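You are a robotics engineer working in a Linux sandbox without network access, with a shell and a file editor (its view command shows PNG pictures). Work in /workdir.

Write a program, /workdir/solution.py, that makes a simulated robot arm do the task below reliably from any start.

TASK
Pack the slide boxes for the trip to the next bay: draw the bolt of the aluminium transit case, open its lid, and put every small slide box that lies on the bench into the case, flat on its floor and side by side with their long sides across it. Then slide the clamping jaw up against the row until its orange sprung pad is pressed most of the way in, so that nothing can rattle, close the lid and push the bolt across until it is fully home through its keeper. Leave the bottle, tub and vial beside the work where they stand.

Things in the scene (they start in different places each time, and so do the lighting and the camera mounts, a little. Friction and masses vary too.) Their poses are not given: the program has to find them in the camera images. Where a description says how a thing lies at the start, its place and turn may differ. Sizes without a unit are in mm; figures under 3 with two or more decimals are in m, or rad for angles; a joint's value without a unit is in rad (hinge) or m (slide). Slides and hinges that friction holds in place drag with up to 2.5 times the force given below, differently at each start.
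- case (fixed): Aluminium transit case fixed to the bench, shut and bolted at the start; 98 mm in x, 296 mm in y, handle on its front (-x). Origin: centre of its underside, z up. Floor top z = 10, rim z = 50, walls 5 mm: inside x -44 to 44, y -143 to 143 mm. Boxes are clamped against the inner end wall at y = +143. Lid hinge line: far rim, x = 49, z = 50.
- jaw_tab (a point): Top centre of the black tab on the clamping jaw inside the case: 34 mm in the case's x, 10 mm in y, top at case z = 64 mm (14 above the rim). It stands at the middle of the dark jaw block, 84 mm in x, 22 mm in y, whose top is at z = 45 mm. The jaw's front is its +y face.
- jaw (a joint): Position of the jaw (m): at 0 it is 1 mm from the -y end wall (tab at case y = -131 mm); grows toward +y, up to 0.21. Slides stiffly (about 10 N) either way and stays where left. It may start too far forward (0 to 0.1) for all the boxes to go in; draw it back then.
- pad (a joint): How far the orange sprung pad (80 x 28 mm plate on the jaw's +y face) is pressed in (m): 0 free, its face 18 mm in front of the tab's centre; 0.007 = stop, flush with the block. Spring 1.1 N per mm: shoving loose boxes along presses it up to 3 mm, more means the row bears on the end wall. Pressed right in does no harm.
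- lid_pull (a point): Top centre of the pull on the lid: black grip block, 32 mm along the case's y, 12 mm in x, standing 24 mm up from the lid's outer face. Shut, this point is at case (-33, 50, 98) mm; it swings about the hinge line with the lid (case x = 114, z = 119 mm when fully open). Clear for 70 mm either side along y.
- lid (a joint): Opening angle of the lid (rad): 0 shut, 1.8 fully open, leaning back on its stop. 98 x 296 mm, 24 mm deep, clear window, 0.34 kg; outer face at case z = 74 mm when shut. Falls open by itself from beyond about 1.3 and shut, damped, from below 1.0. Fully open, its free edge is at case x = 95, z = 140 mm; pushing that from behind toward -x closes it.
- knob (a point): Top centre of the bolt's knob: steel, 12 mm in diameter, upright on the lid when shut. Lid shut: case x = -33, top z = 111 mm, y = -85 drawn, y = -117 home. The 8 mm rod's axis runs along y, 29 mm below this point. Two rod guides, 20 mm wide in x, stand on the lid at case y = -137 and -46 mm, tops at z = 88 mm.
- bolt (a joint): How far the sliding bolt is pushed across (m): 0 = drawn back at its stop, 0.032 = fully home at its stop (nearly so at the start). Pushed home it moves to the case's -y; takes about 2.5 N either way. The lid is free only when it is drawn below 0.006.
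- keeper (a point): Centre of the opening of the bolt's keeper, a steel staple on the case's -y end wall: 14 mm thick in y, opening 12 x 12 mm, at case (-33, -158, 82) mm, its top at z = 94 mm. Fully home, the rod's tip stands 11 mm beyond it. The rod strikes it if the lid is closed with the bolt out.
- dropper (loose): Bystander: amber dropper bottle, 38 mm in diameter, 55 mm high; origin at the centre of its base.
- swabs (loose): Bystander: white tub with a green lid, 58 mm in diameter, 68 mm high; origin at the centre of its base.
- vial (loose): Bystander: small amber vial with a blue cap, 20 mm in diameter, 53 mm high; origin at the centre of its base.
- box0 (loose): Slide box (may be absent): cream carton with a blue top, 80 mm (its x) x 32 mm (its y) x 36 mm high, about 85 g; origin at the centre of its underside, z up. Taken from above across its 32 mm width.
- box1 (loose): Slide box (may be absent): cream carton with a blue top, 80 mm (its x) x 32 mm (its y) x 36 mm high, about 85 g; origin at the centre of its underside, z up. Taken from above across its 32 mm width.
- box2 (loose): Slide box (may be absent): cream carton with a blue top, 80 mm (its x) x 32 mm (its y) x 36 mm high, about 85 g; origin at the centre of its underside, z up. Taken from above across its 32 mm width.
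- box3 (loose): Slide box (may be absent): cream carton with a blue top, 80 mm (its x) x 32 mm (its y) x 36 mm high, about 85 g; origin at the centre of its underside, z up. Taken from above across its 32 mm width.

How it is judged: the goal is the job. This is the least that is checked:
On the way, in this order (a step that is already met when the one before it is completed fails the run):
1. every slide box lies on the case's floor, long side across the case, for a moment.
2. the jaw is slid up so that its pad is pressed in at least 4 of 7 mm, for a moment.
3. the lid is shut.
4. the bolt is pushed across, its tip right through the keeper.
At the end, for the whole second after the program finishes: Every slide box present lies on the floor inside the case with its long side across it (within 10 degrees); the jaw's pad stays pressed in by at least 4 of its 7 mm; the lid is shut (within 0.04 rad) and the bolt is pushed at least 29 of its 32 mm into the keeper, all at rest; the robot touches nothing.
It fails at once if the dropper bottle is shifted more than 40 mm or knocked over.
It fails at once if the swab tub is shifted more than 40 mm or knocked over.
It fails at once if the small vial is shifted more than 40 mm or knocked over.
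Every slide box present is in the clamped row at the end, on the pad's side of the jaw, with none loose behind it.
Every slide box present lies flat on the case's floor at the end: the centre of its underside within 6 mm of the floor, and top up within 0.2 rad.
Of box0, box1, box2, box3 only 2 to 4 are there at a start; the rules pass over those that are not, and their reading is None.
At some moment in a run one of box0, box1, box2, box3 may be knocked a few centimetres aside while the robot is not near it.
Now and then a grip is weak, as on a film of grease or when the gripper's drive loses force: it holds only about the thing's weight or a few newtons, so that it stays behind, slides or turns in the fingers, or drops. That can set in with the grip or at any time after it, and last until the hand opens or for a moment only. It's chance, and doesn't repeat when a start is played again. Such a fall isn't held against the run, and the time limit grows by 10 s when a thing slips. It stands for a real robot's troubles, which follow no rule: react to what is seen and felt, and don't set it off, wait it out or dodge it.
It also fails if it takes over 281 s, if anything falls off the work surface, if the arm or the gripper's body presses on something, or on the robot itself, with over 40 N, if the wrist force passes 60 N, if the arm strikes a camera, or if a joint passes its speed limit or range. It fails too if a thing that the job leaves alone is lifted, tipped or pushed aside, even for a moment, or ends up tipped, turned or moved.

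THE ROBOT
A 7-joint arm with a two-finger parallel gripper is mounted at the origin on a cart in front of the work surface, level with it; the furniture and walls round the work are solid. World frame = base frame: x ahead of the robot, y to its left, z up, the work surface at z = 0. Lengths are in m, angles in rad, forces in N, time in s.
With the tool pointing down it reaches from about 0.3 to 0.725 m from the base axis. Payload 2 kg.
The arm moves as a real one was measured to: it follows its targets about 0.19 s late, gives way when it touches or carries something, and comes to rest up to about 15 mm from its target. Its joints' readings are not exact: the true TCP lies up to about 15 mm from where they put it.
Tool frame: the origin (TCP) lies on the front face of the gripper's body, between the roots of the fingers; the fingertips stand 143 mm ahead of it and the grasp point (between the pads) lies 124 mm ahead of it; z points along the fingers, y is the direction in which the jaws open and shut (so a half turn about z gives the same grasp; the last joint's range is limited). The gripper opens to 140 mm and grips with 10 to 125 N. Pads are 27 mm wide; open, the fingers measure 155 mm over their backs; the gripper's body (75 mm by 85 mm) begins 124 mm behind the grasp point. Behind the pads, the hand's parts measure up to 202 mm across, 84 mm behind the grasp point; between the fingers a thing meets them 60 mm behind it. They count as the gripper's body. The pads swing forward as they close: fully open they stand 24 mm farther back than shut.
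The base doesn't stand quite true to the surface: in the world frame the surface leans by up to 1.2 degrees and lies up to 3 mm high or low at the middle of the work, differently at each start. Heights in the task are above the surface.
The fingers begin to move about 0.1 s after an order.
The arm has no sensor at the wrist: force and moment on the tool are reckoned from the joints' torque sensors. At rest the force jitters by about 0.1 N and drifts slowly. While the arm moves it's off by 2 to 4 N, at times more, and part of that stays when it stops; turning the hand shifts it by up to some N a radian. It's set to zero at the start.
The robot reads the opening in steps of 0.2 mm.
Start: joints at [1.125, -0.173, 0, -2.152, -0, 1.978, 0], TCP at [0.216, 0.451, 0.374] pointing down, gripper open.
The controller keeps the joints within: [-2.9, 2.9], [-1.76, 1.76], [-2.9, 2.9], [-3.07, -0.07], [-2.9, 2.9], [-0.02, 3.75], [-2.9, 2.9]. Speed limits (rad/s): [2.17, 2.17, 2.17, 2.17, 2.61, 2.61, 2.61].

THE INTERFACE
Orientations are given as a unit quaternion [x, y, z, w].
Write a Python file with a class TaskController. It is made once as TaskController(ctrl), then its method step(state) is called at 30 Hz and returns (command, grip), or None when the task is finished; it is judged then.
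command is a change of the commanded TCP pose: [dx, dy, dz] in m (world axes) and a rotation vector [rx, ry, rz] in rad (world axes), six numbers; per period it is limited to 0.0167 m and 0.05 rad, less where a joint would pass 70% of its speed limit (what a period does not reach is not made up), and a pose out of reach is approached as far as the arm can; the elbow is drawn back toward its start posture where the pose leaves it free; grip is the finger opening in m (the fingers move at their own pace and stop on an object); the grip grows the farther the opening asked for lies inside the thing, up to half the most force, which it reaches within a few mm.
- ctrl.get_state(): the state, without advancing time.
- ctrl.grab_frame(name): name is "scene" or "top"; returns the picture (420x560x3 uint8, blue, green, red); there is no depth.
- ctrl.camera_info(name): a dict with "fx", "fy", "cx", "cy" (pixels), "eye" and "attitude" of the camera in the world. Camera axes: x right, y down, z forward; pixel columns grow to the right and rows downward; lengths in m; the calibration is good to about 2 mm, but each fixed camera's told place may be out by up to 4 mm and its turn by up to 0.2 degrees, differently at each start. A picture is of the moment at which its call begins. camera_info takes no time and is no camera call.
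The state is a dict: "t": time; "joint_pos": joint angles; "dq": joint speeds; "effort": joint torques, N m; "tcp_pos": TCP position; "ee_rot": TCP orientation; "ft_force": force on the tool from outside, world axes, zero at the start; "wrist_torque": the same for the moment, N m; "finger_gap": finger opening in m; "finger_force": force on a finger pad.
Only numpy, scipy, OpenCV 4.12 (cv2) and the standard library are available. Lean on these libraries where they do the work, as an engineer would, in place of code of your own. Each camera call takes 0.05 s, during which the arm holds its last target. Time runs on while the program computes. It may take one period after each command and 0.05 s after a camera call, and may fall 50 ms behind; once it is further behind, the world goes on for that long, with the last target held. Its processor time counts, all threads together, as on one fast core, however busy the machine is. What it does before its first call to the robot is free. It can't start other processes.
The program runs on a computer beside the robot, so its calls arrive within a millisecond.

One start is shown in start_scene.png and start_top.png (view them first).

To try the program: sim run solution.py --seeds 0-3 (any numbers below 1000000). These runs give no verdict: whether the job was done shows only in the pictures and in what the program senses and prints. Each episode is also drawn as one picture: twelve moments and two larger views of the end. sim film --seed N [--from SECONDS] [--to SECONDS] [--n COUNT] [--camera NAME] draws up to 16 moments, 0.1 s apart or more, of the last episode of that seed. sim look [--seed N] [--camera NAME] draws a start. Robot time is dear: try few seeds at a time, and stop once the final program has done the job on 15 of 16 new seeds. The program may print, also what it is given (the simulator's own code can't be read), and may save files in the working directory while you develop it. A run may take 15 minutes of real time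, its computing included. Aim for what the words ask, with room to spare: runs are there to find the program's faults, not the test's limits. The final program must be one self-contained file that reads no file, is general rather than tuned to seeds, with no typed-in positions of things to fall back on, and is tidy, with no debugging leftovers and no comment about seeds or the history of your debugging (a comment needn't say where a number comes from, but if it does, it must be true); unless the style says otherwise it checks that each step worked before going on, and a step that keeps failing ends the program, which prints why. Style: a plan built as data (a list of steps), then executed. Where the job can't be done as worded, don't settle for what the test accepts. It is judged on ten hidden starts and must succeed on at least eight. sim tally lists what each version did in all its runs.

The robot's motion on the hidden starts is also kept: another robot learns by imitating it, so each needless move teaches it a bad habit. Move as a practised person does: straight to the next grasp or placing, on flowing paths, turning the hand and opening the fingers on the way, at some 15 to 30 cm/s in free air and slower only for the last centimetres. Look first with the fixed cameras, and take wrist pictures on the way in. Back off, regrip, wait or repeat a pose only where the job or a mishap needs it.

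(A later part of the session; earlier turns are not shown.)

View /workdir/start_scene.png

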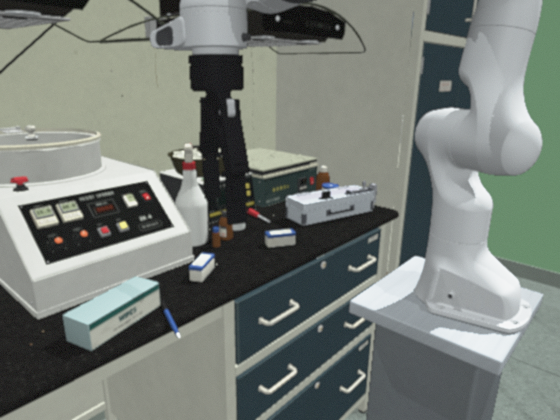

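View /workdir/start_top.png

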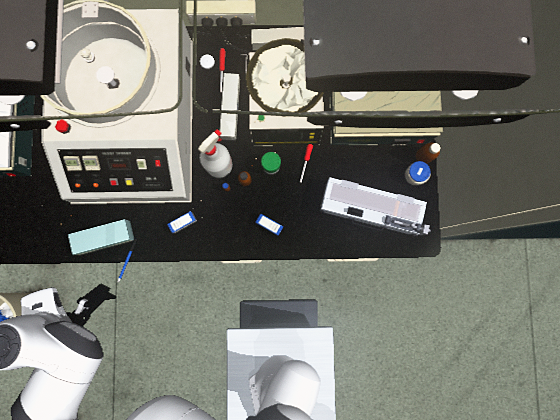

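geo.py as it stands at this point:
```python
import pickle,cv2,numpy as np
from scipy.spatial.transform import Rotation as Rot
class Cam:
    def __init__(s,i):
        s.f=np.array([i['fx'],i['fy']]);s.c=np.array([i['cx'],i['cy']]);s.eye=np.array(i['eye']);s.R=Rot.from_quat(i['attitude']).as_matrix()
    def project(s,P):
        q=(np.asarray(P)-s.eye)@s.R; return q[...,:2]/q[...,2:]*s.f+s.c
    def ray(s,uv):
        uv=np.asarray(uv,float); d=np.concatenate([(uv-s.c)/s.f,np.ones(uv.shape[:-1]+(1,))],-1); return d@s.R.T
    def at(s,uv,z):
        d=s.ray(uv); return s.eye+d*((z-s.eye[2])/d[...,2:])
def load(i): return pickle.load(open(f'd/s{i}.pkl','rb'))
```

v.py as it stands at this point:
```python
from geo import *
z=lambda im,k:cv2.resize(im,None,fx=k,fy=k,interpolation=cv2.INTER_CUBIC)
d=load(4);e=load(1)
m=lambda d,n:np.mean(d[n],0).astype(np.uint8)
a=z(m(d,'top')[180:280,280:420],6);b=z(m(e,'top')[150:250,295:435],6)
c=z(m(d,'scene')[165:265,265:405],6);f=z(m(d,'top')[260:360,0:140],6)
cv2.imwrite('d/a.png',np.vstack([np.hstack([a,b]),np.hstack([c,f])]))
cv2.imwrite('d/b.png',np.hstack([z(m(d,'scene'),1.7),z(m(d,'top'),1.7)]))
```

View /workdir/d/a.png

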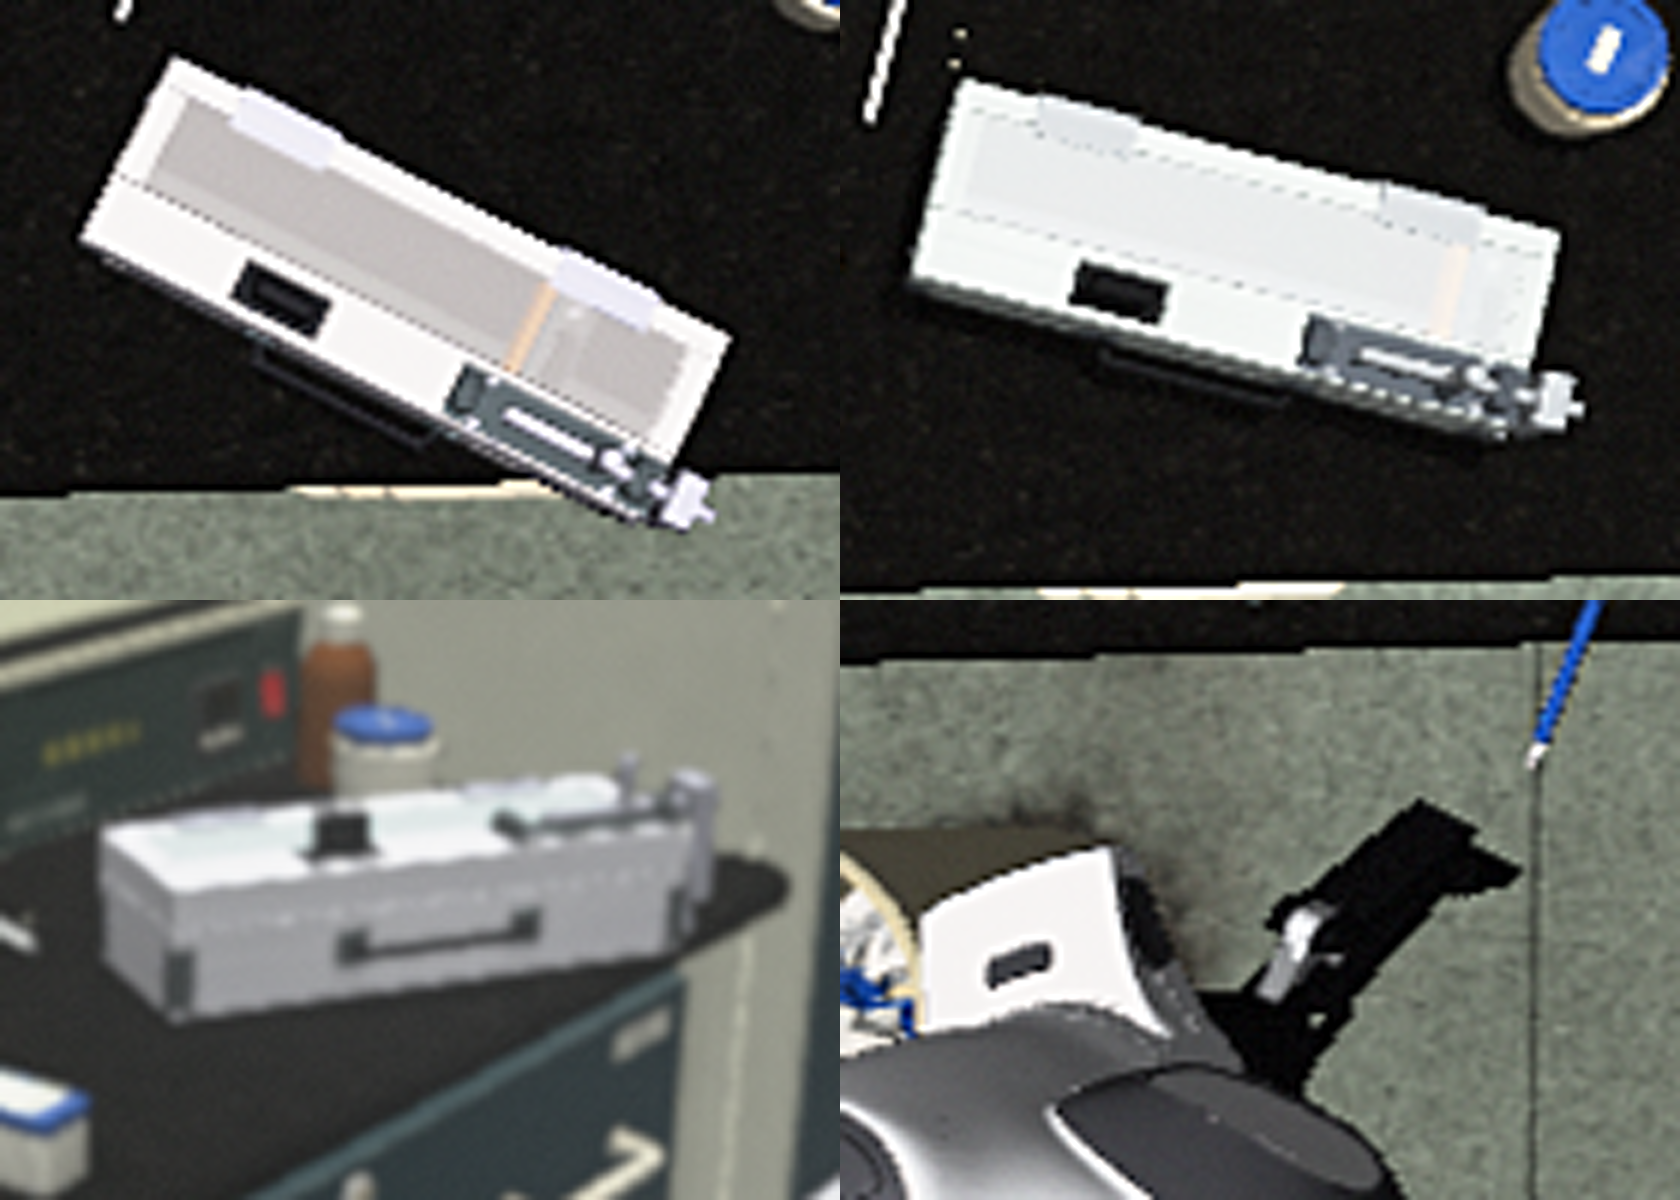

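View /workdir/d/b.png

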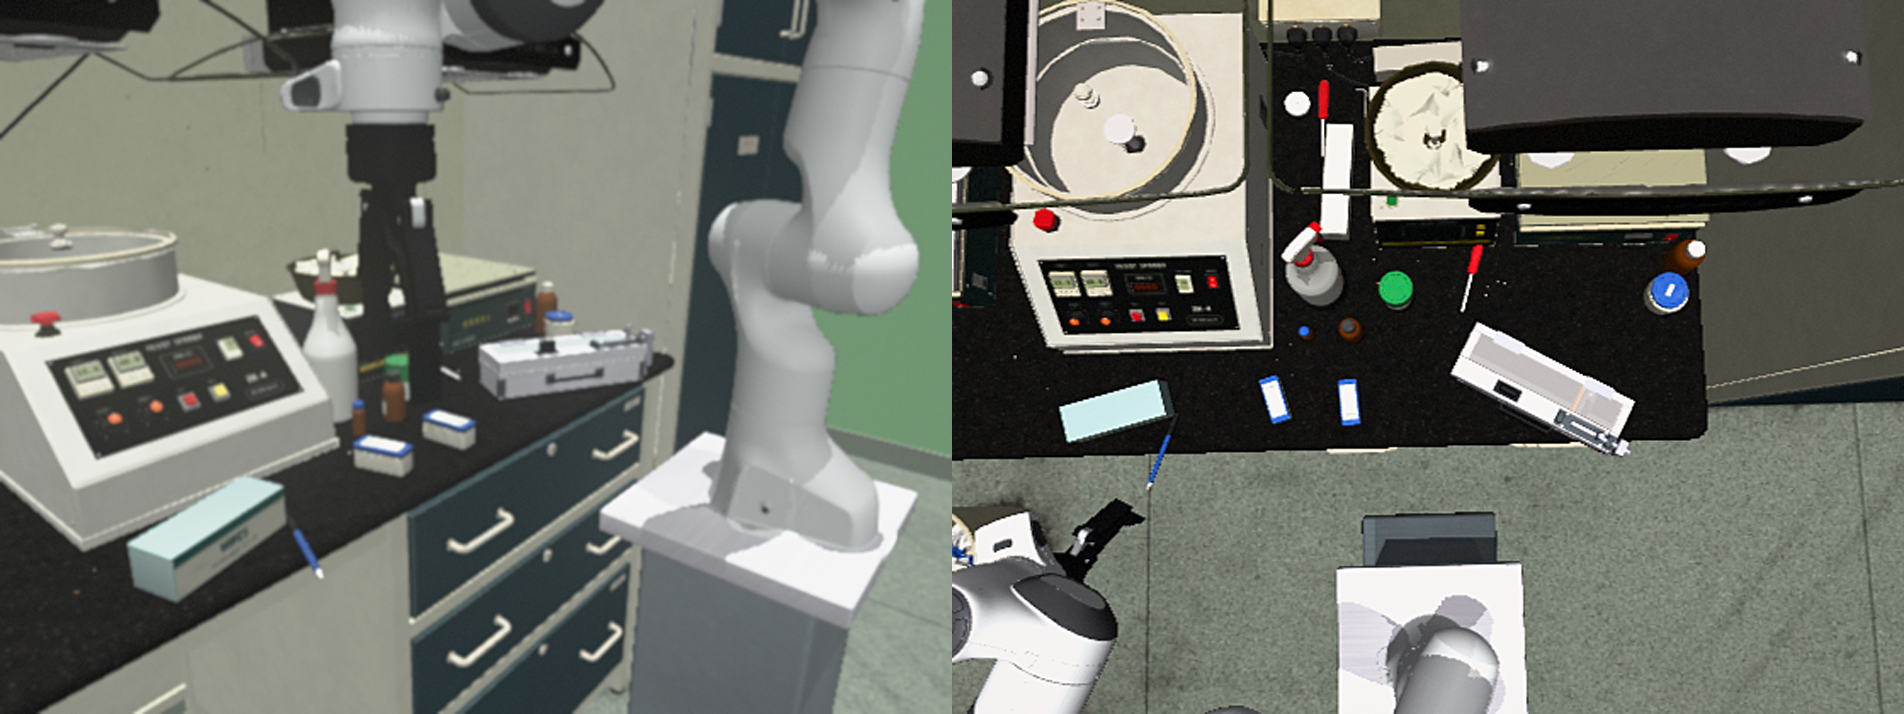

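```bash
cd /workdir; cat > v.py <<'E'
from geo import *
d=load(4);T=Cam(d['top_i']);S=Cam(d['scene_i'])
def tri(a,b):
    a=(np.array(a)-[952,0])/1.7;b=np.array(b)/1.7
    r1,r2=T.ray(a),S.ray(b);t=np.linalg.lstsq(np.c_[r1,-r2],S.eye-T.eye,rcond=None)[0]
    p,q=T.eye+t[0]*r1,S.eye+t[1]*r2;print(((p+q)/2).round(3),np.linalg.norm(p-q).round(3))
tri((1295,190),(175,78)); tri((1240,188),(150,78)); tri((1805,199),(568,50));tri((1300,232),(324,256));tri((1696,248),(546,286));tri((1668,291),(559,317));tri((1704,222),(535,258));tri((1044,217),(46,317))
for p in [(1270,346),(1700,432),(1150,455),(1520,243),(1165,382),(1175,418),(1463,310)]:
    print(p,T.at((np.array(p)-[952,0])/1.7,0).round(3))
# start-hand position spread in the pictures
z=lambda im,k:cv2.resize(im,None,fx=k,fy=k,interpolation=cv2.INTER_CUBIC)
out=[]
for i in range(8):
    d=load(i);T=Cam(d['top_i']);S=Cam(d['scene_i']);st=d['st'];R=Rot.from_quat(st['ee_rot']).as_matrix()
    row=[]
    for C,n,pts in ((T,'top',[(sx*.0135,.0775,.119) for sx in(1,-1)]+[(sx*.0135,.07,.119) for sx in(1,-1)]),(S,'scene',[(0,0,0),(0,0,-.09)])):
        uv=C.project(st['tcp_pos']+np.array(pts)@R.T);c=uv.mean(0).round().astype(int);h=25 if n=='top' else 50;k=400//(2*h)
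        im=z(np.mean(d[n],0).astype(np.uint8)[c[1]-h:c[1]+h,c[0]-h:c[0]+h],k)
        for p in uv: cv2.circle(im,tuple(((p-c+h+.5)*k).astype(int)),3,(0,0,255),-1)
        row.append(im)
    out.append(np.vstack(row))
cv2.imwrite('d/a.png',np.vstack([np.hstack(out[:4]),np.hstack(out[4:])]))
E
python3 v.py
```

View /workdir/d/a.png

```text
[0.722 0.242 0.49 ] 0.216
[0.718 0.297 0.487] 0.187
[ 0.606 -0.399  0.6  ] 0.006
[0.67  0.173 0.263] 0.006
[ 0.669 -0.457  0.11 ] 0.008
[ 0.607 -0.424  0.056] 0.007
[ 0.697 -0.45   0.171] 0.009
[0.715 0.566 0.231] 0.003
(1270, 346) [0.535 0.272 0.   ]
(1700, 432) [ 0.36  -0.484  0.   ]
(1150, 455) [0.35  0.483 0.   ]
(1520, 243) [ 0.709 -0.181  0.   ]
(1165, 382) [0.477 0.458 0.   ]
(1175, 418) [0.413 0.44  0.   ]
(1463, 310) [ 0.59  -0.073  0.   ]
```

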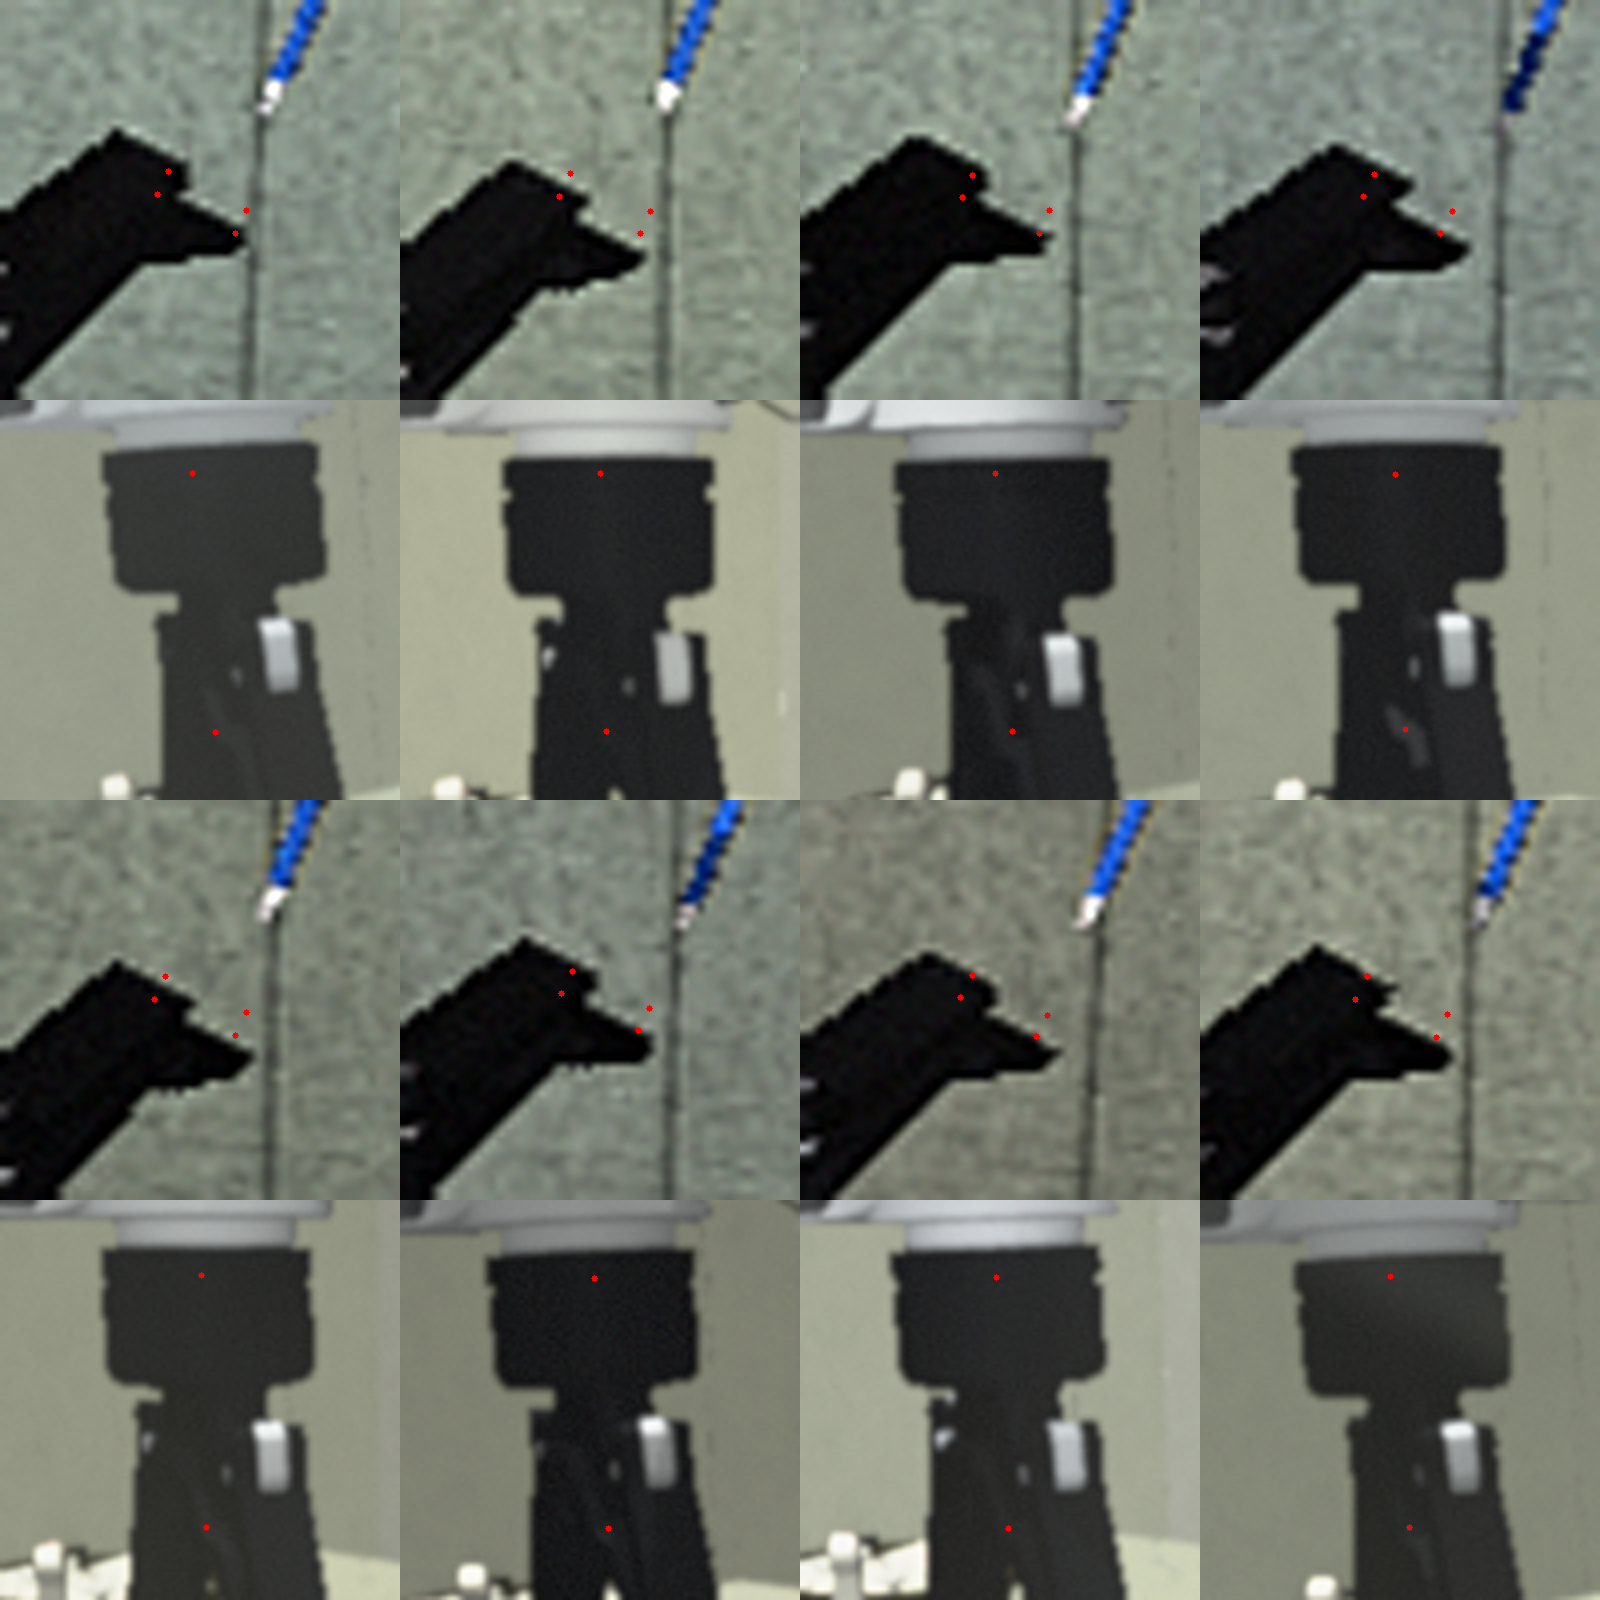

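```bash
cd /workdir; cat > vis.py <<'E'
import cv2, numpy as np
from scipy import ndimage, optimize
from geo import Cam, load
def rz(a):
    c,s=np.cos(a),np.sin(a); return np.array([[c,-s,0],[s,c,0],[0,0,1.]])
def place(pose,pts): return np.asarray(pts,float)@rz(pose[3]).T+pose[:3]
def sample(img,uv): return ndimage.map_coordinates(img,[uv[...,1],uv[...,0]],order=1,mode='nearest')
def edge_points(cam,img,pose,pts,out,reach):
    uv=cam.project(place(pose,pts)); n=cam.project(place(pose,pts+.001*out))-uv; n/=np.linalg.norm(n,axis=1,keepdims=True)
    s=np.arange(-reach,reach+.01,.25); prof=sample(img,uv[:,None]+s[None,:,None]*n[:,None])
    g=prof[:,:-4]-prof[:,4:]; k=g.argmax(1); mid=s[2:-2]
    w=np.clip(g,0,None)*(np.abs(mid-mid[k][:,None])<=1.01)
    off=(w*mid).sum(1)/(w.sum(1)+1e-9)
    return uv+off[:,None]*n,n,g.max(1)>40
def seg(a,b,n,out): return np.c_[np.linspace(a,b,n),np.tile(out,(n,1))]
LID=np.vstack([seg((.049,-.14,.074),(.049,-.115,.074),8,(1,0,0)),seg((.049,-.05,.074),(.049,.05,.074),30,(1,0,0)),seg((.049,.115,.074),(.049,.14,.074),8,(1,0,0)),
 seg((-.049,-.03,.074),(-.049,.02,.074),16,(-1,0,0)),seg((-.049,.08,.074),(-.049,.14,.074),20,(-1,0,0)),
 seg((-.04,.148,.074),(.04,.148,.074),25,(0,1,0)),seg((-.005,-.148,.074),(.04,-.148,.074),20,(0,-1,0))])
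def fit(cam,img,pose,model,reaches):
    pose=np.array(pose,float)
    for r in reaches:
        uv,n,ok=edge_points(cam,img,pose,model[:,:3],model[:,3:],r)
        f=lambda v:(((cam.project(place(np.array([v[0],v[1],pose[2],v[2]]),model[:,:3]))-uv)*n).sum(1)+v[3])[ok]
        s=optimize.least_squares(f,[pose[0],pose[1],pose[3],0],loss='soft_l1',f_scale=.4,x_scale=[.003,.003,.02,1])
        pose[[0,1,3]]=s.x[:3]
    return pose,s.x[3],np.sqrt(np.mean(s.fun**2)),ok.mean(),uv
def find_case(cam,im):
    g=im.min(2).astype(np.float32)
    m=cv2.morphologyEx((g>150).astype(np.uint8),cv2.MORPH_CLOSE,np.ones((3,3)));m=cv2.morphologyEx(m,cv2.MORPH_OPEN,np.ones((3,3)))
    best=None
    for c in cv2.findContours(m,cv2.RETR_EXTERNAL,cv2.CHAIN_APPROX_NONE)[0]:
        if len(c)<150: continue
        P=cam.at(c[:,0].astype(float),.074)[:,:2]
        (x,y),(a,b),ang=cv2.minAreaRect((P*1000).astype(np.float32))
        if a>b: a,b,ang=b,a,ang+90
        yaw=(np.radians(ang)+np.pi/2)%np.pi-np.pi/2
        if 85<a<125 and 260<b<350:
            p=np.array([x/1e3,y/1e3,0,yaw]); p[:3]+=rz(yaw)@[0,b/2e3-.148,0]
            print('  cand',p.round(3),a,b)
            best=fit(cam,g,p,LID,(5,3,2))
    return best
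if __name__=='__main__':
    out=[]
    for i in range(8):
        d=load(i);T=Cam(d['top_i']);S=Cam(d['scene_i']);im=np.mean(d['top'],0).astype(np.uint8)
        p,grow,rms,ok,uv=find_case(T,im);print(i,p.round(4),np.degrees(p[3]).round(1),round(grow,2),round(rms,2),ok)
        row=[]
        for C,n in((T,'top'),(S,'scene')):
            im=np.mean(d[n],0).astype(np.uint8);c=C.project(place(p,[0,0,.05])).round().astype(int);k=6;o=c-[70,40]
            z=cv2.resize(im[o[1]:o[1]+80,o[0]:o[0]+140],None,fx=k,fy=k,interpolation=cv2.INTER_CUBIC)
            P=[(x*.049,y*.148,h) for x in(1,-1) for y in(1,-1) for h in(0,.074)]+[(-.033,.05,.098),(-.033,-.117,.111),(-.033,-.158,.094)]
            for q in C.project(place(p,P)): cv2.circle(z,tuple(((q-o+.5)*k).astype(int)),3,(0,0,255),-1)
            if n=='top':
                for q in uv: cv2.circle(z,tuple(((q-o+.5)*k).astype(int)),1,(0,255,0),-1)
            row.append(z)
        out.append(np.hstack(row))
    cv2.imwrite('d/a.png',np.vstack(out[:4]))
    d=load(4);T=Cam(d['top_i']);S=Cam(d['scene_i'])
    a,b=T.ray((np.array([[1400,191],[1800,189]])-[952,0])/1.7);n=np.cross(a,b)
    for q in[(480,92),(600,89),(200,78),(290,73)]:
        r=S.ray(np.array(q)/1.7);print(S.eye+r*((T.eye-S.eye)@n)/(r@n))
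E
python3 vis.py
```

View /workdir/d/a.png

```text
  cand [ 0.445 -0.215  0.    -0.52 ] 105.42188262939453 298.3480224609375
0 [ 0.445  -0.2162  0.     -0.5195] -29.8 0.26 0.21 1.0
  cand [ 0.513 -0.236  0.    -0.271] 99.64950561523438 297.60174560546875
1 [ 0.5114 -0.237   0.     -0.2747] -15.7 0.04 0.22 1.0
  cand [ 0.437 -0.212  0.    -0.502] 103.36386108398438 296.2708740234375
2 [ 0.438  -0.2132  0.     -0.5001] -28.7 0.06 0.14 1.0
  cand [ 0.04  -0.106  0.     1.568] 96.96524810791016 267.7642822265625
  cand [ 0.432 -0.221  0.    -0.368] 101.69955444335938 297.6805725097656
3 [ 0.4302 -0.2213  0.     -0.369 ] -21.1 0.16 0.17 1.0
  cand [ 0.447 -0.198  0.    -0.496] 100.58710479736328 297.68798828125
4 [ 0.4448 -0.1979  0.     -0.5051] -28.9 0.17 0.18 1.0
  cand [ 0.446 -0.179  0.    -0.45 ] 100.73577880859375 296.3260192871094
5 [ 0.4447 -0.1782  0.     -0.4494] -25.7 -0.03 0.14 1.0
  cand [ 0.445 -0.213  0.    -0.42 ] 101.18903350830078 298.76373291015625
6 [ 0.4434 -0.2133  0.     -0.4223] -24.2 0.2 0.21 1.0
  cand [ 0.445 -0.173  0.    -0.462] 101.15853881835938 296.782470703125
7 [ 0.4437 -0.1722  0.     -0.4621] -26.5 0.12 0.15 1.0
[ 0.64586073 -0.17830477  0.51637688]
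[ 0.63144678 -0.56332088  0.53377448]
[0.65817306 0.36054557 0.51728828]
[0.65129725 0.2270501  0.52935572]
```

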